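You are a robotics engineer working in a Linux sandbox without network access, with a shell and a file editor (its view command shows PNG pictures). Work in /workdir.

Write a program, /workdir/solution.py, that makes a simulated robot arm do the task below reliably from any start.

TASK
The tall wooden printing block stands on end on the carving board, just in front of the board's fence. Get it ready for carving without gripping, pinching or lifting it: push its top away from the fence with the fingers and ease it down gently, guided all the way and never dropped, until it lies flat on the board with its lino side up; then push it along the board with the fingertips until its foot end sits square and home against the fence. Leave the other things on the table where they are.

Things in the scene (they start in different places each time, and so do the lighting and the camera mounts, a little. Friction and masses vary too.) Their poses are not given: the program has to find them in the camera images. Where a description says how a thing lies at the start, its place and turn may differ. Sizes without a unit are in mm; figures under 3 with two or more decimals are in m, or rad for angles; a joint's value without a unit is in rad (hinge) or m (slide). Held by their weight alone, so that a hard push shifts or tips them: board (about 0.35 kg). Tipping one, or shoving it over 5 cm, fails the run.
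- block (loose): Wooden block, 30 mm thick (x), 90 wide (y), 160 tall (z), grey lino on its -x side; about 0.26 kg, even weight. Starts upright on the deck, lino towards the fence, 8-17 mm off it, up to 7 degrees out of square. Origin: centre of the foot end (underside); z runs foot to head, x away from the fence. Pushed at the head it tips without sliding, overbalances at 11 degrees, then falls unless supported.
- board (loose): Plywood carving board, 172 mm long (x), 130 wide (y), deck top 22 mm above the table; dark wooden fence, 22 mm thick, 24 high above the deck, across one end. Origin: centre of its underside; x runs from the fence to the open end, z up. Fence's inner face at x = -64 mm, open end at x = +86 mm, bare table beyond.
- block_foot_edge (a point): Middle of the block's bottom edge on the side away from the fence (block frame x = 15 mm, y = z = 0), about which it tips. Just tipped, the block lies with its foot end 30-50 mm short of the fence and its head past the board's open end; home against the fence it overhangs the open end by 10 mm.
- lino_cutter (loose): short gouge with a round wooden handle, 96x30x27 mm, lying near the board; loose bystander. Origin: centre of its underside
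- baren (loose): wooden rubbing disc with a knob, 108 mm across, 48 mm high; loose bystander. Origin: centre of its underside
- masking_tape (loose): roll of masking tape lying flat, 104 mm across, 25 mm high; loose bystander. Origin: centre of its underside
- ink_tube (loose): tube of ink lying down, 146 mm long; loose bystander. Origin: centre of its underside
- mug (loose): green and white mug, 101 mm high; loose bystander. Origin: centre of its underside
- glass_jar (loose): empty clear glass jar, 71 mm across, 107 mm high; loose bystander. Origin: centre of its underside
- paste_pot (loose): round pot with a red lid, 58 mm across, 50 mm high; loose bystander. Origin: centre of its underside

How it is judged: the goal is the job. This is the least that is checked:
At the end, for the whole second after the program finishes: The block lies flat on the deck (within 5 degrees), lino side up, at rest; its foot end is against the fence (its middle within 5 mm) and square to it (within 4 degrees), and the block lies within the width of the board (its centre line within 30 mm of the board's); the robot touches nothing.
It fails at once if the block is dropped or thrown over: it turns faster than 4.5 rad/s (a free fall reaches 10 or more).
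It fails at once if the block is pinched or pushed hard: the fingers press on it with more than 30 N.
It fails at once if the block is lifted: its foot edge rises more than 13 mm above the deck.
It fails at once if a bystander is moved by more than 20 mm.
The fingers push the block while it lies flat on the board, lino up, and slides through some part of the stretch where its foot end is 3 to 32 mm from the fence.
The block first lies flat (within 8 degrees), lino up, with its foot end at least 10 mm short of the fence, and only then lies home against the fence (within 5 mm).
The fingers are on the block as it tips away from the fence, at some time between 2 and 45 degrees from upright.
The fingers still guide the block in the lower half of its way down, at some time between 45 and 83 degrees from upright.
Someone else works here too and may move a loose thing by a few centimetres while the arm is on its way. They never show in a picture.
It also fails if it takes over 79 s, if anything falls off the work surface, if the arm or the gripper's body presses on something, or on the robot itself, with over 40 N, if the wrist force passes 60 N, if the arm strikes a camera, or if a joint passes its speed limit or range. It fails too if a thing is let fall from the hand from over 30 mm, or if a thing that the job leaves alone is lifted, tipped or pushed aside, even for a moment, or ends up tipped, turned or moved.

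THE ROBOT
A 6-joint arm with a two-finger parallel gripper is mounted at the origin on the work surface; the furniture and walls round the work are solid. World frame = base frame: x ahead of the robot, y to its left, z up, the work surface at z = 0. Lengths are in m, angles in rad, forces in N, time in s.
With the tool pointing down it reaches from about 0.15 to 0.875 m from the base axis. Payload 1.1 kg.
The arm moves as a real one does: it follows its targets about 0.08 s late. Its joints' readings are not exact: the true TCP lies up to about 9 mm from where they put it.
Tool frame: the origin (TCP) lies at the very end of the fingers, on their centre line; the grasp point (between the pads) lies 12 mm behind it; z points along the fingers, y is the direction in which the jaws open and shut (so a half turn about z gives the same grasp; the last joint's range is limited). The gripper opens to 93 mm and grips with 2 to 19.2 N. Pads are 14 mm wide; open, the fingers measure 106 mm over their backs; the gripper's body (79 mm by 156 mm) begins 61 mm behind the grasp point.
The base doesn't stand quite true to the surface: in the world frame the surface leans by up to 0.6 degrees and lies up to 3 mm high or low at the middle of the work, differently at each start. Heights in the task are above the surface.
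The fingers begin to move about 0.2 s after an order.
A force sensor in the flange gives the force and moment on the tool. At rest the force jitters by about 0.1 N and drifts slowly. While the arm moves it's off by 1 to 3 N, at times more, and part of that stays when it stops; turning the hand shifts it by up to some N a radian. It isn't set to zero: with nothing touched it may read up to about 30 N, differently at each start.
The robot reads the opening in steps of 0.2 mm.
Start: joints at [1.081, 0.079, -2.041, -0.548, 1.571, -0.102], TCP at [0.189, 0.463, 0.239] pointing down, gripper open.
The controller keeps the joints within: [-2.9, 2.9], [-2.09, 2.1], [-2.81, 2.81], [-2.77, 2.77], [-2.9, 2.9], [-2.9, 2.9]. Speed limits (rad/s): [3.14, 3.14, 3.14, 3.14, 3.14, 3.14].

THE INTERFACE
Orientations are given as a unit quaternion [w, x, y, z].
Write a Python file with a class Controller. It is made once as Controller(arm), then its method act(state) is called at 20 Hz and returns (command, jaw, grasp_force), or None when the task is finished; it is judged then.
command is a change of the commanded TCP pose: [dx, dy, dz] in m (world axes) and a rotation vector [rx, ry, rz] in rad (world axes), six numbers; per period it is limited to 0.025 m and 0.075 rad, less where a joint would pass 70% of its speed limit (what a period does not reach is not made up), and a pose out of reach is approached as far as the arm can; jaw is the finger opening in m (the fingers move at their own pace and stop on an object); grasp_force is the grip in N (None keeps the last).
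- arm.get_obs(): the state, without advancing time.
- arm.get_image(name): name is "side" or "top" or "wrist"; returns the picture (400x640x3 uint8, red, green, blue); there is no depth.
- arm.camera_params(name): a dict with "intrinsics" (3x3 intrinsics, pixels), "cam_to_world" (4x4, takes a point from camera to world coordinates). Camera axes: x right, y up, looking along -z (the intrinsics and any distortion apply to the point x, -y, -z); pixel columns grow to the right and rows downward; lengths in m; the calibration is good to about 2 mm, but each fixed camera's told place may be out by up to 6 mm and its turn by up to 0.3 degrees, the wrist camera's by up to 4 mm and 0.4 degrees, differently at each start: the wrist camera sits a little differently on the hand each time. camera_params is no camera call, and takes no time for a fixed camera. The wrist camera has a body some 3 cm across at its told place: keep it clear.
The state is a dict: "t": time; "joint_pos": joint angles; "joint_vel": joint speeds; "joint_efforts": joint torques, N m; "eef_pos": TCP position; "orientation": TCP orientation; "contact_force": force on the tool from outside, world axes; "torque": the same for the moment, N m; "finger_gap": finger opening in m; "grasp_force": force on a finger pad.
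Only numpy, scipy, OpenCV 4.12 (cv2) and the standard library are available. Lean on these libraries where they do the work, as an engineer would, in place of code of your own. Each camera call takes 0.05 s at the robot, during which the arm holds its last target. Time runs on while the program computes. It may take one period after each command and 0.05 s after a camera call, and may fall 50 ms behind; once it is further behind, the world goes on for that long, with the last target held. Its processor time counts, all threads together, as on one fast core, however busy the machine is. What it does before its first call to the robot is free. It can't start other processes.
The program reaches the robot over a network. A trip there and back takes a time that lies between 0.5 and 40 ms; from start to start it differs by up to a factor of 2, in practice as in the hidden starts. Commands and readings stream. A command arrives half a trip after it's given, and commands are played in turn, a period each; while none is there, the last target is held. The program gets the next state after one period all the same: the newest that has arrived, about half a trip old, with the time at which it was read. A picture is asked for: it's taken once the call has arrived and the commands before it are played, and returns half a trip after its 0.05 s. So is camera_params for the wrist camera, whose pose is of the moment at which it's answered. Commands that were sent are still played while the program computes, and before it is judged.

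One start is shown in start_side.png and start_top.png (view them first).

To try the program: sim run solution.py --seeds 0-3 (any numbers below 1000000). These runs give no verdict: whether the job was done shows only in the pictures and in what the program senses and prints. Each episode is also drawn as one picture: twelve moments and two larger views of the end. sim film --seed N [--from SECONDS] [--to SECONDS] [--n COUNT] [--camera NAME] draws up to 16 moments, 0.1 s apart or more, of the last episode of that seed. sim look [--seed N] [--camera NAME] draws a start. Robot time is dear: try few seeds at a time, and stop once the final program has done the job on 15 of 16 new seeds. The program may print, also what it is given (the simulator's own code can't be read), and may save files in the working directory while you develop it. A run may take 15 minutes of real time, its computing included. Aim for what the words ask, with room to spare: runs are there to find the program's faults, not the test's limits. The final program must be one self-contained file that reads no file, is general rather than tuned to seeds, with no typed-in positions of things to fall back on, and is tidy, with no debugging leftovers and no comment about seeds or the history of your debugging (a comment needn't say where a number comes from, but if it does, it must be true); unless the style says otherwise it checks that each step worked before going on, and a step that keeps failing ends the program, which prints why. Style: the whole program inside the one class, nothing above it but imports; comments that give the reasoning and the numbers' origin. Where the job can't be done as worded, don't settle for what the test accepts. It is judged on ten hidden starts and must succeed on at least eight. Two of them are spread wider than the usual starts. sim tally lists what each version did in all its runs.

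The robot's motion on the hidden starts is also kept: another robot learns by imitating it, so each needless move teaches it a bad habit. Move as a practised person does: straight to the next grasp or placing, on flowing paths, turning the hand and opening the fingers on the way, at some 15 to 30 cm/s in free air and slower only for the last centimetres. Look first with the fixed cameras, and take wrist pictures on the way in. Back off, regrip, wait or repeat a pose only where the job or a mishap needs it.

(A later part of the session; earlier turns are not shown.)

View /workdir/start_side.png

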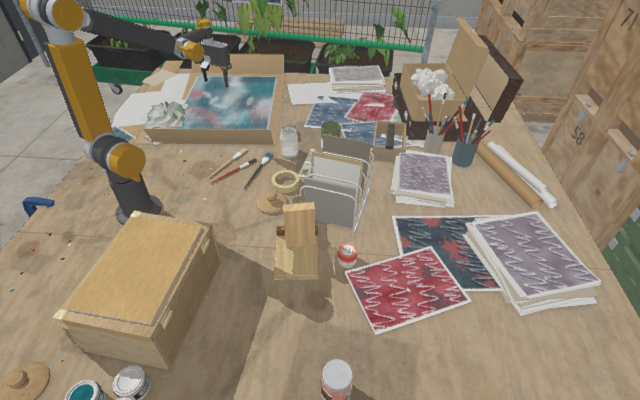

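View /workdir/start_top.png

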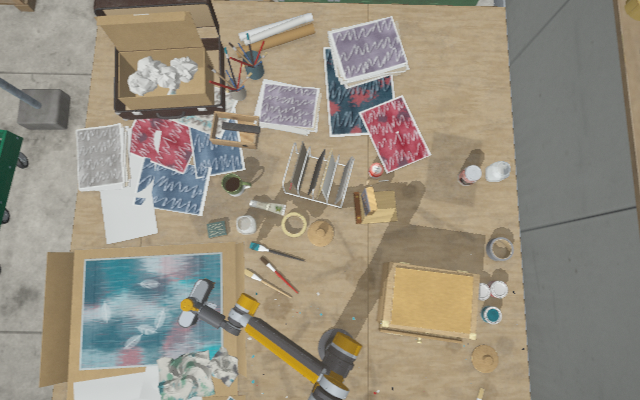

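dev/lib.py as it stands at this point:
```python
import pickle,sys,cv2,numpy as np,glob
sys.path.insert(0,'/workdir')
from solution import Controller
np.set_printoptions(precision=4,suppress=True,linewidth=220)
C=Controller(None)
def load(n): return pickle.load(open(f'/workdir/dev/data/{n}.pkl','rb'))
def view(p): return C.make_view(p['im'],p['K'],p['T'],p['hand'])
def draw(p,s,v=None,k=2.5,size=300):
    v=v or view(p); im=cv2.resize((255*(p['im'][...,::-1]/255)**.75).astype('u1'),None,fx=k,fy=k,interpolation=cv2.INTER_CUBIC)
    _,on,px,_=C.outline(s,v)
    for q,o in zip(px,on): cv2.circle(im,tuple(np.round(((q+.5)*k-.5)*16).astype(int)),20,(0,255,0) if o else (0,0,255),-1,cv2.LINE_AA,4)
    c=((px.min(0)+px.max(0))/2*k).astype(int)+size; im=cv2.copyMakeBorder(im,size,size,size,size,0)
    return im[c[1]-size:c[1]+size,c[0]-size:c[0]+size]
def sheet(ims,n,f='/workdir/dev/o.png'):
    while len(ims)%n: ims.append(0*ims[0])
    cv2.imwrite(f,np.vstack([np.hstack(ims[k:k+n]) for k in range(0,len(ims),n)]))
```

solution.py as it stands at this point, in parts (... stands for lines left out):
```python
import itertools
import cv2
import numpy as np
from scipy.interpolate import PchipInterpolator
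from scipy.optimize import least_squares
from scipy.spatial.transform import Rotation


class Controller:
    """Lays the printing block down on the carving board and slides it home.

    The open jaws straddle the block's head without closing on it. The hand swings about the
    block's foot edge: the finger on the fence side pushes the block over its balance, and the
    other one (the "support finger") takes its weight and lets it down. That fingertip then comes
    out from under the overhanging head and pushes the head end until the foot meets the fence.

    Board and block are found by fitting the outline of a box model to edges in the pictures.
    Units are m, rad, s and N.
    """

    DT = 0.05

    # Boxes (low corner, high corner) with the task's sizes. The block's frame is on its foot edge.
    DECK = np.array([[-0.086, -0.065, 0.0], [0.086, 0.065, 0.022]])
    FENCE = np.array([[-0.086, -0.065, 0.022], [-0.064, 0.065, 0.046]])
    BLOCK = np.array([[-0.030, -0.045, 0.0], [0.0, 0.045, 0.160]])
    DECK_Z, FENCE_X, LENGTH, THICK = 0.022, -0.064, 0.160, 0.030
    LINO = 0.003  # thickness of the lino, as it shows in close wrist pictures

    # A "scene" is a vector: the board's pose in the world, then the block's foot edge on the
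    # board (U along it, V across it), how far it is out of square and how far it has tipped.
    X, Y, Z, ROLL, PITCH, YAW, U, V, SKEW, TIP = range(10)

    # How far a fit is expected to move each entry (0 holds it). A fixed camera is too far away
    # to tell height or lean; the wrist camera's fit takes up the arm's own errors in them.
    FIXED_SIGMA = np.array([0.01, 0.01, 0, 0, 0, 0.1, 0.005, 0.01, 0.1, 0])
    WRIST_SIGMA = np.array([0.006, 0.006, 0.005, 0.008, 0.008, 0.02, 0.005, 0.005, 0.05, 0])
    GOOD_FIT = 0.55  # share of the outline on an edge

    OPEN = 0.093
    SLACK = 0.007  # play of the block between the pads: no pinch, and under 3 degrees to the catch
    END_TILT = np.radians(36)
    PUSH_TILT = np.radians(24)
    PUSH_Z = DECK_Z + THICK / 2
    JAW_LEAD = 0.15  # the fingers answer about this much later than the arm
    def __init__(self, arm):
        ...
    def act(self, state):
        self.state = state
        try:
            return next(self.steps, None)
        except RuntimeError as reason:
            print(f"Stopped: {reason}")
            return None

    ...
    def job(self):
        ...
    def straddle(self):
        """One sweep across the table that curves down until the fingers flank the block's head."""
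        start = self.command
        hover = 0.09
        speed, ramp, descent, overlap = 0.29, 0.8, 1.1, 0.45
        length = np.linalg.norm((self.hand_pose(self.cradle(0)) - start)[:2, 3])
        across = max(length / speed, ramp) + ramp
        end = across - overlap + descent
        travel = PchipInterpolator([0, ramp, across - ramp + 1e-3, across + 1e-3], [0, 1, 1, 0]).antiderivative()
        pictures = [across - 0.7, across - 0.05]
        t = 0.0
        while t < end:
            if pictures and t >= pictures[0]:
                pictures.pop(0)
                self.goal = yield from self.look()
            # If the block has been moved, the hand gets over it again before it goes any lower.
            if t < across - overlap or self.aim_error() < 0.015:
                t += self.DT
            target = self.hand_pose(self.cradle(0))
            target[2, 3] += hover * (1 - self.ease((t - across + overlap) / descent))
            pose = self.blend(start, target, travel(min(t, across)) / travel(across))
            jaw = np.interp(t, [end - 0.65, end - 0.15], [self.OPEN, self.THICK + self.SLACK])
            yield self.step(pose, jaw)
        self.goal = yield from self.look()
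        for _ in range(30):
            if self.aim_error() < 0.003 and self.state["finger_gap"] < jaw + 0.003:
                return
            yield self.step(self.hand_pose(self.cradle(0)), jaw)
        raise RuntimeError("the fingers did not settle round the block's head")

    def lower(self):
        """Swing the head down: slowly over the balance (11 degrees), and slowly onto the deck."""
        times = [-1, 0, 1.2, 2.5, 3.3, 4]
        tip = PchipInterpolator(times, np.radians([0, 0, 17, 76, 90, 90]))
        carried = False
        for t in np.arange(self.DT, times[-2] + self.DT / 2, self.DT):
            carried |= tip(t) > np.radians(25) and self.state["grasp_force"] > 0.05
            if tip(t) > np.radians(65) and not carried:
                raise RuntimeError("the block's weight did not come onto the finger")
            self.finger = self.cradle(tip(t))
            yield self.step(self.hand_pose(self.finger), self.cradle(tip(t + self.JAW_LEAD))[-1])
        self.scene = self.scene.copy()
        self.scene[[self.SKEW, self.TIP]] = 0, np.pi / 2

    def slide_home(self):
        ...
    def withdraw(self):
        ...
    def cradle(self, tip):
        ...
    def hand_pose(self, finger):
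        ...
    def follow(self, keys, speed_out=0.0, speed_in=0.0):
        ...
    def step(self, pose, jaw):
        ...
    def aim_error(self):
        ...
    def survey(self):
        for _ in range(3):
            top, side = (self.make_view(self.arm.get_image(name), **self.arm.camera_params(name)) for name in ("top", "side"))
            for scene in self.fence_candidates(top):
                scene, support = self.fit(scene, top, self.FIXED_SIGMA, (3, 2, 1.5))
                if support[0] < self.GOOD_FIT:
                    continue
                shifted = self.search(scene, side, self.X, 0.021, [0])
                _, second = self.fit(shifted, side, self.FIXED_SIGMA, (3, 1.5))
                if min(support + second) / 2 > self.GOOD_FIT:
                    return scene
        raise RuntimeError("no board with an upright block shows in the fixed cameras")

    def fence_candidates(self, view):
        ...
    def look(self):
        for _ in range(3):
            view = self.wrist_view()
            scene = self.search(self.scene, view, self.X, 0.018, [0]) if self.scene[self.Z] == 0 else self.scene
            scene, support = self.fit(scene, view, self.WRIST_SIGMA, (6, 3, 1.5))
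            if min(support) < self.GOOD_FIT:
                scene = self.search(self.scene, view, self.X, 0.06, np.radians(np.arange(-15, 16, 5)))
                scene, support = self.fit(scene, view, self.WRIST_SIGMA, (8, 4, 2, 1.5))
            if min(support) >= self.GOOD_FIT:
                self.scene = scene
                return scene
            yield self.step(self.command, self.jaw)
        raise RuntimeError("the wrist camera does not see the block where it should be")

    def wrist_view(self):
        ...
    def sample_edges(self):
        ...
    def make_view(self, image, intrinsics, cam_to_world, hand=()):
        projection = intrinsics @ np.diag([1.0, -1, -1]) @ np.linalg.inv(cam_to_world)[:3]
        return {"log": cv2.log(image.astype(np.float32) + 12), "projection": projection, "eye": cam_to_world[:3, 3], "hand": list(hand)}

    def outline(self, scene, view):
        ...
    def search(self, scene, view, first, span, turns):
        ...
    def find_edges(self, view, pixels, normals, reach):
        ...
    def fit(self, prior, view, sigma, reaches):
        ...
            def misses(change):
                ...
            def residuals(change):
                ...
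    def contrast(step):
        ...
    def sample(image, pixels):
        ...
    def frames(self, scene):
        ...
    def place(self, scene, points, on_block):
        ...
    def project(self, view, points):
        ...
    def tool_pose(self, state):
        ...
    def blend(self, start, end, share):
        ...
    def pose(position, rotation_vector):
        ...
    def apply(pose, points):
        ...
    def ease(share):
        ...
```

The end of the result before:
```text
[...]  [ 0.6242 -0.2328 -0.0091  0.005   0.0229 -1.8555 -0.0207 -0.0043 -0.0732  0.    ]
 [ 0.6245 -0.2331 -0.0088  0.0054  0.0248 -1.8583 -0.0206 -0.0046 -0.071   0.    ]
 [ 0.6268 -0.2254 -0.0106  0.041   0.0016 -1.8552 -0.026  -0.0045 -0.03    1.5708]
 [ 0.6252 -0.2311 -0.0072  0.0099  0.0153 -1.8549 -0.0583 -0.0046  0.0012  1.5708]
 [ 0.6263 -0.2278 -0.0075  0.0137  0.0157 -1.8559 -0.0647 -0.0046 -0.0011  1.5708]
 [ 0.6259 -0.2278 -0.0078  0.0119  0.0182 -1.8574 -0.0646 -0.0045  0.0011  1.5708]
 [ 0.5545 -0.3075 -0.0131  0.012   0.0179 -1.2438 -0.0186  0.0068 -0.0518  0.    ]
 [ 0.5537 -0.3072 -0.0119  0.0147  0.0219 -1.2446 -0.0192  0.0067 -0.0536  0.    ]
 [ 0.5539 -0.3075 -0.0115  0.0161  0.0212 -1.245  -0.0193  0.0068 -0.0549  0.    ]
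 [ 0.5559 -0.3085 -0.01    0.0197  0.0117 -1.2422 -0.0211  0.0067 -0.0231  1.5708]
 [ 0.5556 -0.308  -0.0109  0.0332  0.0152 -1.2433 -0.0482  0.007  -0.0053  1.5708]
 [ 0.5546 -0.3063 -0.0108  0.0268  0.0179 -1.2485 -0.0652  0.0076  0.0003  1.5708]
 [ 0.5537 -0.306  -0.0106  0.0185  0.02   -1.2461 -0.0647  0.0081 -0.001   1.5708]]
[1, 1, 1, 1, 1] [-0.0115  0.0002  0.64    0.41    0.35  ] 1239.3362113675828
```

```bash
cd /workdir/dev; cat > fing.py <<'E'
from lib import *
ims=[]
for i in range(14):
    d=pickle.load(open(f'data/start{i}.pkl','rb')); T=C.tool_pose(d['st']); v=C.make_view(d['wrist'],**d['wrist_p']); row=[]
    if i<2: print(np.linalg.inv(T)@d['wrist_p']['cam_to_world'])
    for sg in (-1,1):
        pts=np.array([[x,sg*y,z] for x in(-.007,.007) for y,z in((.0465,0),(.053,0),(.0465,-.035))]); px=C.project(v,C.apply(T,pts)); k=6
        im=cv2.resize((255*(d['wrist'][...,::-1]/255)**.5).astype('u1'),None,fx=k,fy=k,interpolation=cv2.INTER_CUBIC)
        for q in px: cv2.circle(im,tuple(((q+.5)*k).astype(int)),3,(0,255,0),-1)
        c=(px[0]*k).astype(int); ims.append(im[c[1]-170:c[1]+130,c[0]-110:c[0]+110])
sheet(ims,8)
E
python3 fing.py
```

View /workdir/dev/o.png

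```text
[[-0.0001  0.9619  0.2733  0.0711]
 [ 1.      0.0002 -0.0004 -0.0214]
 [-0.0004  0.2733 -0.9619 -0.1409]
 [ 0.      0.      0.      1.    ]]
[[-0.0001  0.9619  0.2733  0.0711]
 [ 1.      0.0002 -0.0004 -0.0214]
 [-0.0004  0.2733 -0.9619 -0.1409]
 [ 0.      0.      0.      1.    ]]
```

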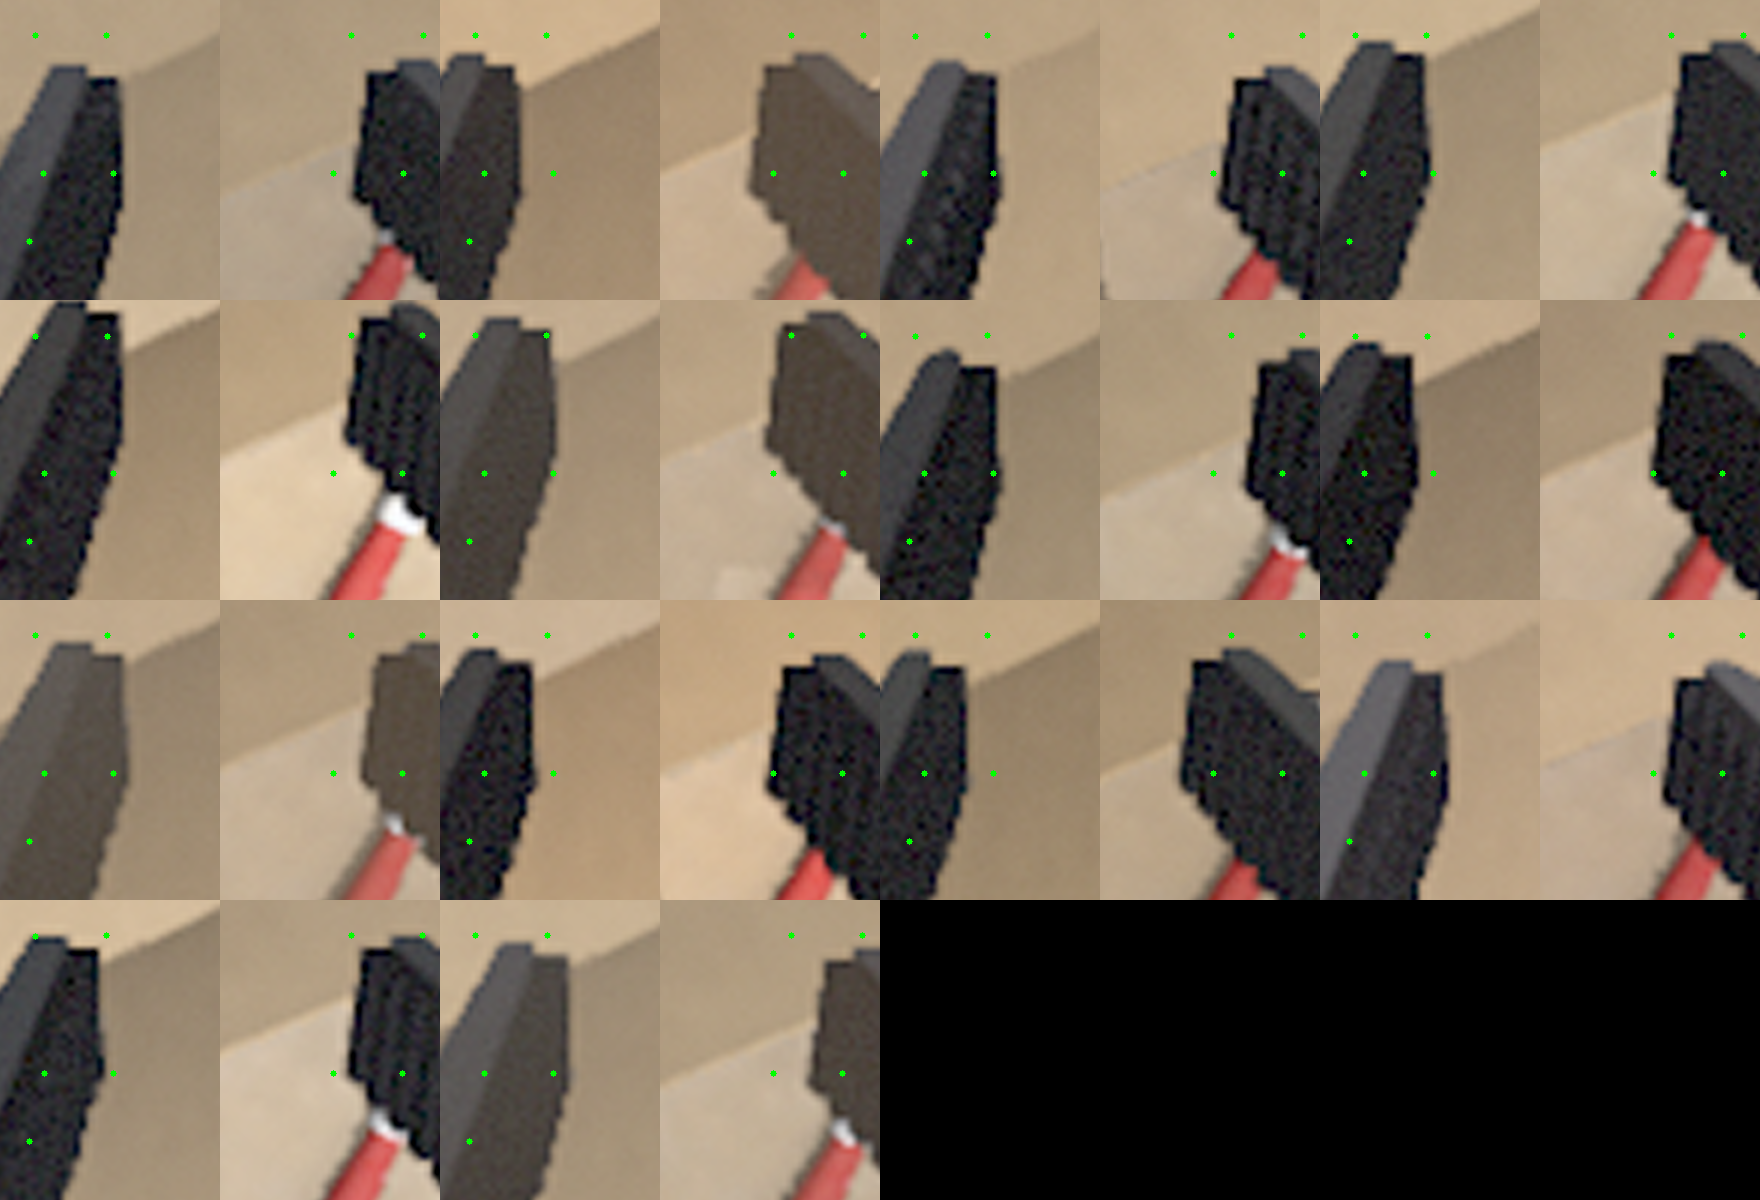

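```bash
cd /workdir; cat > solution.py <<'E'
import itertools

import cv2
import numpy as np
from scipy.interpolate import PchipInterpolator
from scipy.optimize import least_squares
from scipy.spatial.transform import Rotation


class Controller:
    """Lays the printing block down on the carving board and slides it home.

    The open jaws straddle the block's head without closing on it. The hand swings about the
    block's foot edge: the finger on the fence side pushes the block over its balance, and the
    other one (the "support finger") takes its weight and lets it down. That fingertip then comes
    out from under the overhanging head and pushes the head end until the foot meets the fence.

    Board and block are found by fitting the outline of a box model to edges in the pictures.
    Units are m, rad, s and N.
    """

    DT = 0.05  # control period, and the time that a picture takes

    # From the task: deck height, the fence's inner face, the block's length and thickness.
    DECK_Z, FENCE_X, LENGTH, THICK = 0.022, -0.064, 0.160, 0.030

    # The model: (low corner, high corner, bevel, part of the block?). The block's frame is on
    # the edge it tips about. The sizes are the task's, but for the lino's 3 mm, which is read
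    # off wrist pictures. Rounded edges make a part look smaller by its "bevel" all round; those
    # figures come from a joint fit to some twenty wrist pictures.
    PARTS = (((-0.086, -0.065, 0.0), (0.086, 0.065, 0.022), 0.0008, False),  # deck
             ((-0.086, -0.065, 0.022), (-0.064, 0.065, 0.046), 0.0005, False),  # fence
             ((-0.027, -0.045, 0.0), (0.0, 0.045, 0.160), 0.0003, True),  # wood
             ((-0.030, -0.045, 0.0), (-0.027, 0.045, 0.160), 0.0, True))  # lino

    # A "scene" is a vector: the board's pose in the world, then the block's foot edge on the
    # board (U along it, V across it), how far it is out of square and how far it has tipped.
    X, Y, Z, ROLL, PITCH, YAW, U, V, SKEW, TIP = range(10)

    # How far a fit is expected to move each entry (0 holds it). A fixed camera is too far away
    # to tell height or lean; the wrist camera's fit takes up the arm's own errors in them.
    FIXED_SIGMA = np.array([0.01, 0.01, 0, 0, 0, 0.1, 0.005, 0.01, 0.1, 0])
    WRIST_SIGMA = np.array([0.006, 0.006, 0.005, 0.008, 0.008, 0.02, 0.005, 0.005, 0.05, 0])
    GOOD_FIT = 0.6

    OPEN = 0.093
    SLACK = 0.007
    END_TILT = np.radians(38)
    PUSH_TILT = np.radians(24)
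    JAW_LEAD = 0.15

    def __init__(self, arm):
        cv2.setNumThreads(1)
        self.arm = arm
        self.boxes = [(np.array([np.add(low, bevel), np.subtract(high, bevel)]), on_block)
                      for low, high, bevel, on_block in self.PARTS]
        self.points, self.tangents, self.on_block = self.sample_edges()
        self.steps = self.job()

    def act(self, state):
        self.state = state
        try:
            return next(self.steps, None)
        except RuntimeError as reason:
            print(f"Stopped: {reason}")
            return None

    # ---------------------------------------------------------------- the job

    def job(self):
        self.command = self.tool_pose(self.state)
        self.force_zero = self.state["contact_force"]
        self.calibrate_wrist()
        self.scene = self.survey()
        self.goal = self.easing = self.aim = self.scene
        yield from self.straddle()
        yield from self.lower()
        yield from self.slide_home()
        yield from self.withdraw()

    def straddle(self):
        """One sweep across the table that curves down until the fingers flank the block's head."""
        start = self.command
        hover = 0.09
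        speed, ramp, descent, overlap = 0.29, 0.8, 1.1, 0.45
        length = np.linalg.norm((self.hand_pose(self.cradle(0)) - start)[:2, 3])
        across = max(length / speed, 1.0) + ramp
        end = across - overlap + descent
        travel = PchipInterpolator([0, ramp, across - ramp, across], [0, 1, 1, 0]).antiderivative()
        pictures = [across - 0.7, across - 0.05]
        t = 0.0
        while t < end:
            if pictures and t >= pictures[0]:
                pictures.pop(0)
                self.goal = yield from self.look()
            # If the block has been moved, the hand gets over it again before it goes any lower.
            if t < across - overlap or self.aim_error() < 0.015:
                t += self.DT
            target = self.hand_pose(self.cradle(0))
            target[2, 3] += hover * (1 - self.ease((t - across + overlap) / descent))
            pose = self.blend(start, target, travel(min(t, across)) / travel(across))
            jaw = np.interp(t, [end - 0.65, end - 0.15], [self.OPEN, self.THICK + self.SLACK])
            yield self.step(pose, jaw)
        self.goal = yield from self.look()
        for _ in range(30):
            if self.aim_error() < 0.003 and self.state["finger_gap"] < jaw + 0.005:
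                return
            yield self.step(self.hand_pose(self.cradle(0)), jaw)
        raise RuntimeError("the fingers did not settle round the block's head")

    def lower(self):
        """Swing the head down: slowly over the balance (11 degrees), and slowly onto the deck."""
        duration = 3.3
        tip = PchipInterpolator([-1, 0, 1.2, 2.5, duration, duration + 1], np.radians([0, 0, 17, 76, 90, 90]))
        carried = False
        for t in self.ticks(duration):
            carried |= tip(t) > np.radians(25) and self.state["grasp_force"] > 0.05
            if tip(t) > np.radians(65) and not carried:
                raise RuntimeError("the block's weight did not come onto the finger")
            self.finger = self.cradle(tip(t))
            yield self.step(self.hand_pose(self.finger), self.cradle(tip(t + self.JAW_LEAD))[-1])
        self.expect(self.aim[self.U], np.pi / 2)

    def slide_home(self):
        scene = yield from self.look()
        block = np.linalg.inv(self.frames(self.aim)[0]) @ self.frames(scene)[1]
        x, y, z = self.apply(block, np.array([-self.THICK / 2, 0, self.LENGTH]))
        clear = max(x, self.aim[self.U] + self.LENGTH) + 0.008
        short = 0.012
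        stroke = scene[self.U] - self.FENCE_X - short
        yield from self.follow([
            (0.55, [clear - 0.002, y, self.finger[2] + 0.002, self.END_TILT - 0.05, 0, self.finger[-1]]),
            (0.95, [clear, y, z - 0.005, self.PUSH_TILT + 0.03, 0, self.OPEN]),
            (1.35, [x, y, z, self.PUSH_TILT, 0, self.OPEN]),
            (1.35 + stroke / 0.03, [x - stroke, y + self.steer(scene, stroke), z, self.PUSH_TILT, 0, self.OPEN]),
        ], speed_out=0.02)
        sliding = self.state["grasp_force"]
        if sliding < 0.05:
            raise RuntimeError("the fingertip did not meet the block's head")
        self.expect(self.FENCE_X + short, np.pi / 2)
        scene = yield from self.look()
        for attempt in range(3):
            stroke = max(scene[self.U] - self.FENCE_X, 0) + 0.0015
            keys = [(0.3 + stroke / 0.02, self.finger + [-stroke, self.steer(scene, stroke), 0, 0, 0, 0])]
            for command in self.follow(keys, speed_in=0.02 * (attempt == 0)):
                yield command
                if attempt == 0 and self.state["grasp_force"] > 1.8 * sliding:
                    break
            self.expect(self.FENCE_X, np.pi / 2)
            scene = yield from self.look()
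            gap, skew = scene[self.U] - self.FENCE_X, np.degrees(scene[self.SKEW])
            if gap < 0.002 and abs(skew) < 2:
                return
        raise RuntimeError(f"the block stays {1000 * gap:.0f} mm from the fence, {skew:.1f} degrees out of square")

    def withdraw(self):
        yield from self.follow([(0.3, self.finger + [0.008, 0, 0.002, 0, 0, 0]),
                                (0.8, self.finger + [0.015, 0, 0.04, -0.1, 0, 0])])

    def expect(self, foot, tip):
        self.scene = self.scene.copy()
        self.scene[[self.U, self.SKEW, self.TIP]] = foot, 0, tip

    def steer(self, scene, stroke):
        return np.clip(-0.14 * scene[self.SKEW], -0.4 * stroke, 0.4 * stroke)

    # ---------------------------------------------------------------- motion

    def cradle(self, tip):
        share = tip / (np.pi / 2)
        tilt = self.END_TILT * (1 - (1 - share) ** (np.pi / 2 / self.END_TILT))
        depth = 0.022 - 0.010 * share
        gap = self.THICK / np.cos(tip - tilt) + depth * np.tan(tip - tilt) + self.SLACK * (1 + 2 * share**2)
        skew = self.aim[self.SKEW] * (1 - self.ease((share - 0.4) / 0.55))
        foot = self.pose([self.aim[self.U], self.aim[self.V], self.DECK_Z], [0, 0, skew])
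        pad = self.pose(self.LENGTH * np.array([np.sin(tip), 0, np.cos(tip)]), [0, tilt, 0])
        point = self.apply(foot @ pad, np.array([self.SLACK / 2 * max(0, 1 - 3 * share), 0, -depth]))
        return np.array([*point, tilt, skew, gap])

    def hand_pose(self, finger):
        *point, tilt, skew, gap = finger
        tool = np.array([[0, 1, 0, -gap / 2], [1, 0, 0, 0], [0, 0, -1, 0], [0, 0, 0, 1]])
        return self.frames(self.aim)[0] @ self.pose(point, [0, 0, skew]) @ self.pose(0, [0, tilt, 0]) @ tool

    def follow(self, keys, speed_in=0.0, speed_out=0.0):
        times, rows = zip(*keys)
        forward = np.array([-1.0, 0, 0, 0, 0, 0])
        path = PchipInterpolator([-1, 0, *times, times[-1] + 1],
                                 [self.finger - speed_in * forward, self.finger, *rows, rows[-1] + speed_out * forward])
        for t in self.ticks(times[-1]):
            self.finger = path(t)
            yield self.step(self.hand_pose(self.finger), path(t + self.JAW_LEAD)[-1])

    def step(self, pose, jaw):
        force = self.state["contact_force"] - self.force_zero
        if np.linalg.norm(force) > 18:
            raise RuntimeError("the hand has run into something")
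        self.force_zero = self.force_zero + 0.05 * force
        self.easing = self.easing + 0.4 * (self.goal - self.easing)
        self.aim = self.aim + 0.4 * (self.easing - self.aim)
        shift = pose[:3, 3] - self.command[:3, 3]
        turn = Rotation.from_matrix(pose[:3, :3] @ self.command[:3, :3].T).as_rotvec()
        self.command, self.jaw = pose, jaw
        return np.r_[shift, turn], float(jaw), 10.0

    def aim_error(self):
        return np.linalg.norm((self.frames(self.goal)[1] - self.frames(self.aim)[1])[:2] @ [0, 0, self.LENGTH, 1])

    def ticks(self, duration):
        return np.linspace(0, duration, round(duration / self.DT) + 1)[1:]

    # ---------------------------------------------------------------- looking

    def calibrate_wrist(self):
        camera = self.arm.camera_params("wrist")
        self.wrist_intrinsics = camera["intrinsics"]
        self.wrist_mount = np.linalg.inv(self.command) @ camera["cam_to_world"]
        view = self.make_view(self.arm.get_image("wrist"), self.wrist_intrinsics, self.wrist_mount)
        half = self.state["finger_gap"] / 2
        points = np.array([[0, -half, 0], [0, half, 0], [0.0055, -half - 0.002, 0], [0.0055, half + 0.002, 0]])
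        outward = np.array([[1, 0], [-1, 0], [0, -1], [0, -1]])
        offsets = np.arange(-9, 9.1, 0.25)
        shift = np.zeros(3)
        for _ in range(2):
            line = self.project(view, points - shift)[:, None] + offsets[:, None] * outward[:, None]
            rise = np.exp(self.sample(view["log"], line + outward[:, None])) - np.exp(self.sample(view["log"], line - outward[:, None]))
            found = line[range(4), rise.sum(axis=2).argmax(axis=1)]
            shift = least_squares(lambda s: np.r_[np.sum((self.project(view, points - s) - found) * outward, axis=1), s / 0.004],
                                  shift, x_scale=0.001).x
        if np.linalg.norm(shift) < 0.007:
            self.wrist_mount[:3, 3] += shift
        self.shift = shift

    def survey(self):
        for _ in range(3):
            top, side = (self.make_view(self.arm.get_image(name), **self.arm.camera_params(name))
                         for name in ("top", "side"))
            for scene in self.fence_candidates(top):
                scene, support = self.fit(scene, top, self.FIXED_SIGMA, (3, 2, 1.5))
                if support[0] < self.GOOD_FIT:
                    continue
                shifted = self.search(scene, side, self.X, 0.021)
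                _, second = self.fit(shifted, side, self.FIXED_SIGMA, (3, 1.5))
                if min(support + second) / 2 > self.GOOD_FIT:
                    return scene
        raise RuntimeError("no board with an upright block shows in the fixed cameras")

    def fence_candidates(self, view):
        cell = 0.004
        x, y = np.meshgrid(np.arange(0.1, 0.9, cell), np.arange(-0.8, 0.8, cell))
        plan = self.sample(view["log"], self.project(view, np.dstack([x, y, np.full_like(x, 0.046)])))
        red, green, blue = cv2.split(plan - np.median(plan, axis=(0, 1)))
        brown = np.clip(np.minimum(red - green, -green / 2) / 0.2, 0, 1) * (green - blue > -0.12)
        a, b = np.meshgrid(*[np.arange(-20, 21) * cell] * 2)
        yaws = np.radians(np.arange(-180, 0, 6))
        scores = []
        for yaw in yaws:
            outside = np.maximum(abs(a * np.cos(yaw) + b * np.sin(yaw)) - 0.011,
                                 abs(b * np.cos(yaw) - a * np.sin(yaw)) - 0.065)
            bar, rim = outside < 0, (outside >= 0) & (outside < 0.013)
            scores.append(cv2.filter2D(brown, -1, (bar / bar.sum() - rim / rim.sum()).astype(np.float32)))
        best, best_yaw = np.max(scores, axis=0), yaws[np.argmax(scores, axis=0)]
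        for _ in range(8):
            peak = np.unravel_index(best.argmax(), best.shape)
            best[np.hypot(x - x[peak], y - y[peak]) < 0.03] = -1
            for yaw in (best_yaw[peak], best_yaw[peak] + np.pi):
                yield np.array([x[peak] + 0.075 * np.cos(yaw), y[peak] + 0.075 * np.sin(yaw), 0, 0, 0, yaw, -0.0215, 0, 0, 0])

    def look(self):
        for _ in range(3):
            scene, support = self.track(self.scene, self.wrist_view())
            if min(support) >= self.GOOD_FIT:
                self.scene = scene
                return scene
            yield self.step(self.command, self.jaw)
        raise RuntimeError("the wrist camera does not see the block where it should be")

    def track(self, prior, view):
        def refine(scene, span):
            scene = self.search(scene, view, self.X, span, self.Z, (-0.005, 0, 0.005))
            return self.fit(scene, view, self.WRIST_SIGMA, (6, 3, 1.5))

        turns = np.radians(np.arange(-15, 16, 5))
        best = refine(prior, 0.009 if prior[self.TIP] else 0.018)
        if best[1][0] < self.GOOD_FIT:
            best = max(best, refine(self.search(prior, view, self.X, 0.06, self.YAW, turns), 0.006), key=lambda r: sum(r[1]))
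        if best[1][1] < self.GOOD_FIT:
            best = max(best, refine(self.search(best[0], view, self.U, 0.045, self.SKEW, turns), 0.006), key=lambda r: sum(r[1]))
        return best

    def wrist_view(self):
        before = self.arm.get_obs()
        image = self.arm.get_image("wrist")
        after = self.arm.get_obs()
        tool = self.blend(self.tool_pose(after), self.tool_pose(before), self.DT / max(after["t"] - before["t"], self.DT))
        half = after["finger_gap"] / 2
        hand = np.array([[[-0.010, half - 0.003, -0.075], [0.010, half + 0.012, 0.003]],
                         [[-0.010, -half - 0.012, -0.075], [0.010, -half + 0.003, 0.003]],
                         [[-0.04, -0.1, -0.14], [0.02, 0.1, -0.071]]])
        return self.make_view(image, self.wrist_intrinsics, tool @ self.wrist_mount, [(tool, box) for box in hand])

    # ---------------------------------------------------------------- outline fitting

    def sample_edges(self):
        rows = []
        for (low, high), on_block in self.boxes:
            for axis, i, j in itertools.product(range(3), (0, 1), (0, 1)):
                count = round((high - low)[axis] / 0.010)
                for k in range(count):
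                    share = np.roll([(k + 0.5) / count, i, j], axis)
                    rows.append((low + share * (high - low), np.eye(3)[axis], on_block))
        return map(np.array, zip(*rows))

    def make_view(self, image, intrinsics, cam_to_world, hand=()):
        projection = intrinsics @ np.diag([1.0, -1, -1]) @ np.linalg.inv(cam_to_world)[:3]
        return {"log": cv2.log(image.astype(np.float32) + 12), "projection": projection,
                "eye": cam_to_world[:3, 3], "hand": list(hand)}

    def outline(self, scene, view):
        frames = self.frames(scene)
        world = self.place(scene, self.points, self.on_block)
        pixels = self.project(view, world)
        seen = np.all((pixels > 6) & (pixels < np.array(view["log"].shape[1::-1]) - 7), axis=1)
        for frame, box in [(frames[on_block], box) for box, on_block in self.boxes] + view["hand"]:
            to_box = np.linalg.inv(frame)
            eye = self.apply(to_box, view["eye"])
            cuts = (box + [[1e-4], [-1e-4]] - eye)[:, None] / (self.apply(to_box, world) - eye + 1e-12)
            enter, leave = cuts.min(axis=0).max(axis=1), cuts.max(axis=0).min(axis=1)
            seen &= ~((enter < leave) & (enter < 1) & (leave > 0))
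        along = self.project(view, self.place(scene, self.points + 1e-3 * self.tangents, self.on_block)) - pixels
        normals = along[:, ::-1] * [-1, 1] / np.linalg.norm(along, axis=1, keepdims=True)
        return self.points[seen], self.on_block[seen], pixels[seen], normals[seen]

    def search(self, scene, view, first, span, third=0, changes=(0,)):
        steps = np.arange(-span, span + 1e-4, 0.003)
        shifts = np.array(list(itertools.product(steps, steps)))
        unit = np.eye(len(scene))
        blurred = cv2.GaussianBlur(view["log"], (0, 0), 1.2)
        best_score, best = -1, scene
        for change in changes:
            trial = scene + change * unit[third]
            points, on_block, _, normals = (column[::2] for column in self.outline(trial, view))
            if len(points) < 20:
                continue
            world = self.place(trial, points, on_block)
            moves = [self.place(trial + unit[k], points, on_block) - world for k in (first, first + 1)]
            pixels = self.project(view, world + np.tensordot(shifts, moves, 1))
            step = self.sample(blurred, pixels + 2 * normals) - self.sample(blurred, pixels - 2 * normals)
            score = np.sqrt(np.minimum(self.contrast(step), 0.5)).mean(axis=1)
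            if score.max() > best_score:
                best_score, best = score.max(), trial + shifts[score.argmax()] @ unit[first:first + 2]
        return best

    def find_edges(self, view, pixels, normals, reach):
        offsets = np.arange(-reach - 1, reach + 1.1, 0.5)
        line = pixels[:, None] + offsets[:, None] * normals[:, None]
        sideways = (normals[:, ::-1] * [-1, 1])[:, None]
        profile = np.mean([self.sample(view["log"], line + k * sideways) for k in (-1.5, 0, 1.5)], axis=0)
        contrast = self.contrast(profile[:, 3:] - profile[:, :-3])
        offsets = (offsets[3:] + offsets[:-3])[1:-1] / 2
        left, middle, right = contrast[:, :-2], contrast[:, 1:-1], contrast[:, 2:]
        peaks = (middle >= left) & (middle > right)
        merit = peaks * np.sqrt(middle) * np.exp(-(offsets / reach) ** 2)
        pick = np.arange(len(pixels)), merit.argmax(axis=1)
        vertex = 0.25 * (left - right)[pick] / np.minimum((left - 2 * middle + right)[pick], -1e-6)
        found = pixels + normals * (offsets[pick[1]] + np.clip(vertex, -0.25, 0.25))[:, None]
        return found, np.clip((middle[pick] - 0.03) / 0.12, 0, 1) * peaks[pick]

    def fit(self, prior, view, sigma, reaches):
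        basis = np.diag(sigma)[sigma > 0]
        change = np.zeros(len(basis))
        for reach in reaches:
            points, on_block, pixels, normals = self.outline(prior + change @ basis, view)
            if len(points) < 20:
                return prior, np.zeros(2)
            found, weights = self.find_edges(view, pixels, normals, reach)

            def misses(change):
                placed = self.place(prior + change @ basis, points, on_block)
                return np.sum((self.project(view, placed) - found) * normals, axis=1)

            def residuals(change):
                miss = misses(change) / max(0.5, reach / 4)
                return np.r_[np.sign(miss) * np.sqrt(weights * np.log1p(miss**2)), change]

            change = least_squares(residuals, change, max_nfev=5).x
        on_edge = (abs(misses(change)) < 1) & (weights > 0.2)
        support = [on_edge[part].sum() / max(part.sum(), 10) for part in (~on_block, on_block)]
        return prior + change @ basis, np.array(support)

    @staticmethod
    def contrast(step):
        grey = step.mean(axis=-1)
        return np.sqrt(grey**2 + 4 * np.sum((step - grey[..., None]) ** 2, axis=-1))

    @staticmethod
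    def sample(image, pixels):
        return cv2.remap(image, pixels.astype(np.float32), None, cv2.INTER_LINEAR, borderMode=cv2.BORDER_REPLICATE)

    # ---------------------------------------------------------------- geometry

    def frames(self, scene):
        lean = self.pose(scene[:3], [scene[self.ROLL], scene[self.PITCH], 0])
        board = lean @ self.pose(0, [0, 0, scene[self.YAW]])
        foot = self.pose([scene[self.U], scene[self.V], self.DECK_Z], [0, 0, scene[self.SKEW]])
        return board, board @ foot @ self.pose(0, [0, scene[self.TIP], 0])

    def place(self, scene, points, on_block):
        board, block = self.frames(scene)
        return np.where(on_block[:, None], self.apply(block, points), self.apply(board, points))

    def project(self, view, points):
        rays = self.apply(view["projection"], points)
        return rays[..., :2] / rays[..., 2:]

    def tool_pose(self, state):
        return self.pose(state["eef_pos"], Rotation.from_quat(state["orientation"], scalar_first=True).as_rotvec())

    def blend(self, start, end, share):
        turn = Rotation.from_matrix(start[:3, :3].T @ end[:3, :3]).as_rotvec()
        pose = start @ self.pose(0, share * turn)
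        pose[:3, 3] += share * (end - start)[:3, 3]
        return pose

    @staticmethod
    def pose(position, rotation_vector):
        pose = np.eye(4)
        pose[:3, :3], pose[:3, 3] = cv2.Rodrigues(np.array(rotation_vector, float))[0], position
        return pose

    @staticmethod
    def apply(pose, points):
        return points @ pose[:3, :3].T + pose[:3, 3]

    @staticmethod
    def ease(share):
        return 0.5 - 0.5 * np.cos(np.pi * np.clip(share, 0, 1))
E
cd dev; cat > t5.py <<'E'
from lib import *
import time
class Arm:
    def __init__(s,d): s.d=d
    def get_image(s,n): return s.d[n]
    def camera_params(s,n): return s.d[n+'_p']
sh=[]
for i in range(14):
    d=pickle.load(open(f'data/start{i}.pkl','rb')); C.arm=Arm(d); C.state=d['st']; C.command=C.tool_pose(d['st'])
    C.calibrate_wrist(); t=time.time(); s=C.survey(); print(i,(C.shift*1000).round(1),s,round(time.time()-t,2)); sh.append(C.shift*1000)
print(np.mean(sh,0),np.std(sh,0))
E
cat > t6.py <<'E'
from lib import *
import time
rng=np.random.default_rng(0); mode=sys.argv[1]
for n in sys.argv[2:]:
  for p in [p for p in load(n)[1] if len(p['hand'])][:6]:
    v=view(p); ref,q=max([C.track(s,v) for s in (p['prior'],p['fits'][-1][0])],key=lambda r:r[1].sum()); ref,q=C.fit(ref,v,C.WRIST_SIGMA,(2,1.5))
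    if mode!='small' and ref[9]: continue
    E=[];Q=[]; t=time.time(); N=12
    for k in range(N):
        d=rng.normal(size=10)*[.003,.003,.0025,.006,.006,.006,.003,.0015,.015,0]
        a=rng.uniform(0,6.28); r=rng.uniform(.015,.05)
        if mode=='board': d[[0,1,5]]+=r*np.cos(a),r*np.sin(a),rng.uniform(-.2,.2)
        if mode=='block': d[[6,7,8]]+=-abs(r*np.cos(a))*.8,r*np.sin(a)*.6,rng.uniform(-.2,.2)
        s,qq=C.track(ref+d,v); h=(C.frames(s)[1]-C.frames(ref)[1])[:3]@[0,0,.16,1]
        E.append([np.linalg.norm(h)*1000,abs(s[6]-ref[6])*1000,abs(s[8]-ref[8])*57.3]); Q.append(qq.min())
    E=np.array(E);Q=np.array(Q); bad=(E>[2.5,1.5,1]).any(1)
    print(n,'%.1f'%p['t'],'U%.1f sk%.1f'%(ref[6]*1000,ref[8]*57.3),q.round(2),'med',np.median(E,0).round(1),'max',E.max(0).round(1),'bad',Q[bad].round(2),'goodmin %.2f'%Q[~bad].min(initial=1),'%.0fms'%((time.time()-t)/N*1000))
E
export OMP_NUM_THREADS=1; python3 t5.py; for m in small board block; do python3 t6.py $m a_1 a_4 a_142 > $m.txt & done; wait; cat small.txt board.txt block.txt
```

```text
0 [ 1.8 -1.4  0.5] [ 0.5951 -0.2662  0.      0.      0.     -1.9128 -0.0182  0.0086  0.052   0.    ] 0.41
1 [1.1 2.4 0.3] [ 0.517  -0.097   0.      0.      0.     -1.2504 -0.0227 -0.0019 -0.031   0.    ] 0.29
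2 [ 2.2 -0.6 -0.1] [ 0.5488 -0.2215  0.      0.      0.     -1.8627 -0.0197  0.0015 -0.0962  0.    ] 0.29
3 [-0.6 -0.1  1.4] [ 0.5164 -0.1533  0.      0.      0.     -1.5112 -0.0245 -0.0043 -0.081   0.    ] 0.29
4 [-3.  -1.2 -1.6] [ 0.618  -0.186   0.      0.      0.     -1.7291 -0.0247 -0.0031 -0.1072  0.    ] 0.28
5 [-1.6  0.  -2.3] [ 0.6202 -0.2308  0.      0.      0.     -1.8757 -0.0207 -0.0028 -0.0795  0.    ] 0.34
6 [-0.2 -1.3  2.6] [ 0.4913 -0.1984  0.      0.      0.     -1.6581 -0.0168  0.0013 -0.0307  0.    ] 0.29
7 [-0.5  1.1  1.2] [ 0.6615 -0.1858  0.      0.      0.     -1.3055 -0.0197  0.004   0.0437  0.    ] 0.31
8 [-0.5 -1.7  1.5] [ 0.6317 -0.2832  0.      0.      0.     -1.3763 -0.0187  0.009   0.101   0.    ] 0.32
9 [0.6 1.2 0.9] [ 0.4561 -0.1154  0.      0.      0.     -1.361  -0.019  -0.0039 -0.042   0.    ] 0.33
10 [ 2.1  2.4 -2.2] [ 0.4816 -0.2012  0.      0.      0.     -1.823  -0.0233 -0.0063 -0.025   0.    ] 0.33
11 [ 2.4 -1.2 -0.4] [ 0.5209 -0.1996  0.      0.      0.     -1.8967 -0.0251  0.0067 -0.0815  0.    ] 0.32
12 [-1.5  0.3  2.1] [ 0.4441 -0.1675  0.      0.      0.     -1.8011 -0.0228 -0.0094 -0.0821  0.    ] 0.32
13 [-0.4 -2.2  1.7] [ 0.5946 -0.1269  0.      0.      0.     -1.746  -0.0239  0.0067 -0.1113  0.    ] 0.35
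[ 0.1419 -0.1704  0.3928] [1.5726 1.4325 1.5094]
a_1 2.5 U-22.7 sk-1.2 [1. 1.] med [0.1 0.  0. ] max [0.5 6.3 0.2] bad [0.73 0.73 0.73 0.75] goodmin 1.00 91ms
a_1 3.2 U-23.1 sk-1.0 [1.   0.97] med [0. 0. 0.] max [0.  7.4 0.1] bad [0.57] goodmin 0.97 140ms
a_1 4.0 U-23.3 sk-1.1 [0.98 0.96] med [0. 0. 0.] max [ 4.2 10.9  0.1] bad [0.73 0.74 0.73 0.69] goodmin 0.96 80ms
a_1 7.4 U-24.2 sk-0.9 [0.92 0.84] med [0.4 0.3 0. ] max [10.6  5.   0.4] bad [0.74 0.73 0.73 0.73] goodmin 0.81 71ms
a_1 9.9 U-55.6 sk-0.4 [0.81 0.99] med [0.3 0.1 0. ] max [1.6 1.6 0. ] bad [0.82 0.84] goodmin 0.81 117ms
a_1 10.9 U-64.8 sk-0.1 [0.94 0.98] med [0.4 0.2 0. ] max [11.1  0.5  0.4] bad [0.65 0.65] goodmin 0.90 96ms
a_4 3.1 U-19.8 sk-4.6 [1. 1.] med [0. 0. 0.] max [3.5 3.3 0.3] bad [0.63 0.63 0.78] goodmin 1.00 144ms
a_4 3.9 U-20.7 sk-4.3 [0.98 0.96] med [0.1 0.  0. ] max [1.8 1.6 2.1] bad [0.7  0.73] goodmin 0.96 138ms
a_4 4.6 U-20.5 sk-4.2 [0.94 0.98] med [0.1 0.  0. ] max [0.2 0.1 0. ] bad [] goodmin 0.91 129ms
a_4 8.0 U-22.2 sk-1.4 [0.91 0.87] med [0.2 0.2 0. ] max [5.6 5.5 0.3] bad [0.66 0.72 0.72] goodmin 0.83 118ms
a_4 10.6 U-58.4 sk0.0 [0.96 0.98] med [0.2 0.1 0. ] max [4.8 0.5 1.8] bad [0.46] goodmin 0.89 93ms
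a_4 11.4 U-64.9 sk-0.1 [0.94 1.  ] med [0.5 0.1 0. ] max [1.8 0.3 0.4] bad [] goodmin 0.71 92ms
a_142 3.2 U-18.5 sk-3.1 [1. 1.] med [0.1 0.  0. ] max [0.4 5.7 0.3] bad [0.81] goodmin 1.00 96ms
a_142 3.9 U-19.2 sk-3.1 [0.94 0.91] med [0. 0. 0.] max [3.8 0.2 0.1] bad [0.66] goodmin 0.92 123ms
a_142 4.7 U-19.1 sk-3.2 [0.9  0.89] med [0.1 0.  0. ] max [0.1 0.1 0. ] bad [] goodmin 0.88 88ms
a_142 8.1 U-20.8 sk-1.2 [0.9  0.82] med [6.8 0.7 0.2] max [37.4 31.2  1.5] bad [0.68 0.61 0.71 0.71 0.62 0.65 0.78] goodmin 0.78 89ms
a_142 10.6 U-48.1 sk-0.3 [0.81 1.  ] med [0.3 0.1 0. ] max [9.7 9.  0.8] bad [0.66 0.6 ] goodmin 0.76 67ms
a_142 11.9 U-64.9 sk-0.1 [0.86 0.99] med [0.5 0.1 0. ] max [4.7 2.5 1.7] bad [0.77 0.75 0.49] goodmin 0.70 115ms
a_1 2.5 U-22.7 sk-1.2 [1. 1.] med [0.1 0.  0. ] max [10.   6.2  0.3] bad [0.73 0.73 0.63] goodmin 0.62 438ms
a_1 3.2 U-23.1 sk-1.0 [1.   0.97] med [0. 0. 0.] max [ 2.9 21.6  2.3] bad [0.67 0.64 0.54 0.7 ] goodmin 0.97 460ms
a_1 4.0 U-23.3 sk-1.1 [0.98 0.96] med [0. 0. 0.] max [7.  3.7 0.1] bad [0.74] goodmin 0.61 386ms
a_4 3.1 U-19.8 sk-4.6 [1. 1.] med [0. 0. 0.] max [14.7  1.7  2.7] bad [0.61 0.7 ] goodmin 1.00 365ms
a_4 3.9 U-20.7 sk-4.3 [0.98 0.96] med [0.1 0.  0. ] max [ 2.4 21.9  2.5] bad [0.67 0.61 0.56 0.71] goodmin 0.96 426ms
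a_4 4.6 U-20.5 sk-4.2 [0.94 0.98] med [0.1 0.1 0. ] max [ 3.8 22.5  0.2] bad [0.69 0.7  0.7 ] goodmin 0.52 463ms
a_142 3.2 U-18.5 sk-3.1 [1. 1.] med [0.2 0.  0. ] max [0.9 6.3 0.8] bad [0.82] goodmin 0.65 433ms
a_142 3.9 U-19.2 sk-3.1 [0.94 0.91] med [0. 0. 0.] max [2.8 9.4 2.6] bad [0.56 0.63 0.59] goodmin 0.79 409ms
a_142 4.7 U-19.1 sk-3.2 [0.9  0.89] med [0.1 0.1 0.1] max [7.5 6.5 3.5] bad [0.6  0.54 0.66] goodmin 0.76 373ms
a_1 2.5 U-22.7 sk-1.2 [1. 1.] med [2.2 9.5 4.1] max [26.7 38.7 13.5] bad [0.64 0.38 0.73 0.42 0.44 0.47 0.62 0.45 0.71] goodmin 0.77 301ms
a_1 3.2 U-23.1 sk-1.0 [1.   0.97] med [0. 1. 0.] max [26.1 21.3 11.7] bad [0.7  0.25 0.21 0.75 0.71 0.63] goodmin 0.97 335ms
a_1 4.0 U-23.3 sk-1.1 [0.98 0.96] med [6.9 8.4 2.5] max [27.2 21.9  9.3] bad [0.71 0.61 0.67 0.63 0.69 0.71 0.67 0.67 0.64] goodmin 0.96 219ms
a_4 3.1 U-19.8 sk-4.6 [1. 1.] med [0. 0. 0.] max [25.  24.6  2.2] bad [0.62 0.62] goodmin 1.00 247ms
a_4 3.9 U-20.7 sk-4.3 [0.98 0.96] med [1.  1.8 1.1] max [34.2 27.   5.1] bad [0.56 0.7  0.61 0.7  0.71 0.79 0.71 0.61] goodmin 0.96 391ms
a_4 4.6 U-20.5 sk-4.2 [0.94 0.98] med [4.9 3.6 4.1] max [25.8 15.7 13. ] bad [0.6  0.59 0.73 0.44 0.64 0.71 0.74 0.59 0.53] goodmin 0.93 313ms
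a_142 3.2 U-18.5 sk-3.1 [1. 1.] med [0.5 3.3 0.2] max [24.2 19.2  3.9] bad [0.61 0.58 0.63 0.62 0.73 0.66] goodmin 1.00 227ms
a_142 3.9 U-19.2 sk-3.1 [0.94 0.91] med [0.  0.1 0. ] max [ 2.7 16.8  8.5] bad [0.61 0.67 0.59 0.3  0.63] goodmin 0.91 378ms
a_142 4.7 U-19.1 sk-3.2 [0.9  0.89] med [2.8 2.4 1.3] max [29.9 24.8  7.3] bad [0.67 0.58 0.54 0.53 0.68 0.66 0.58] goodmin 0.87 440ms
```

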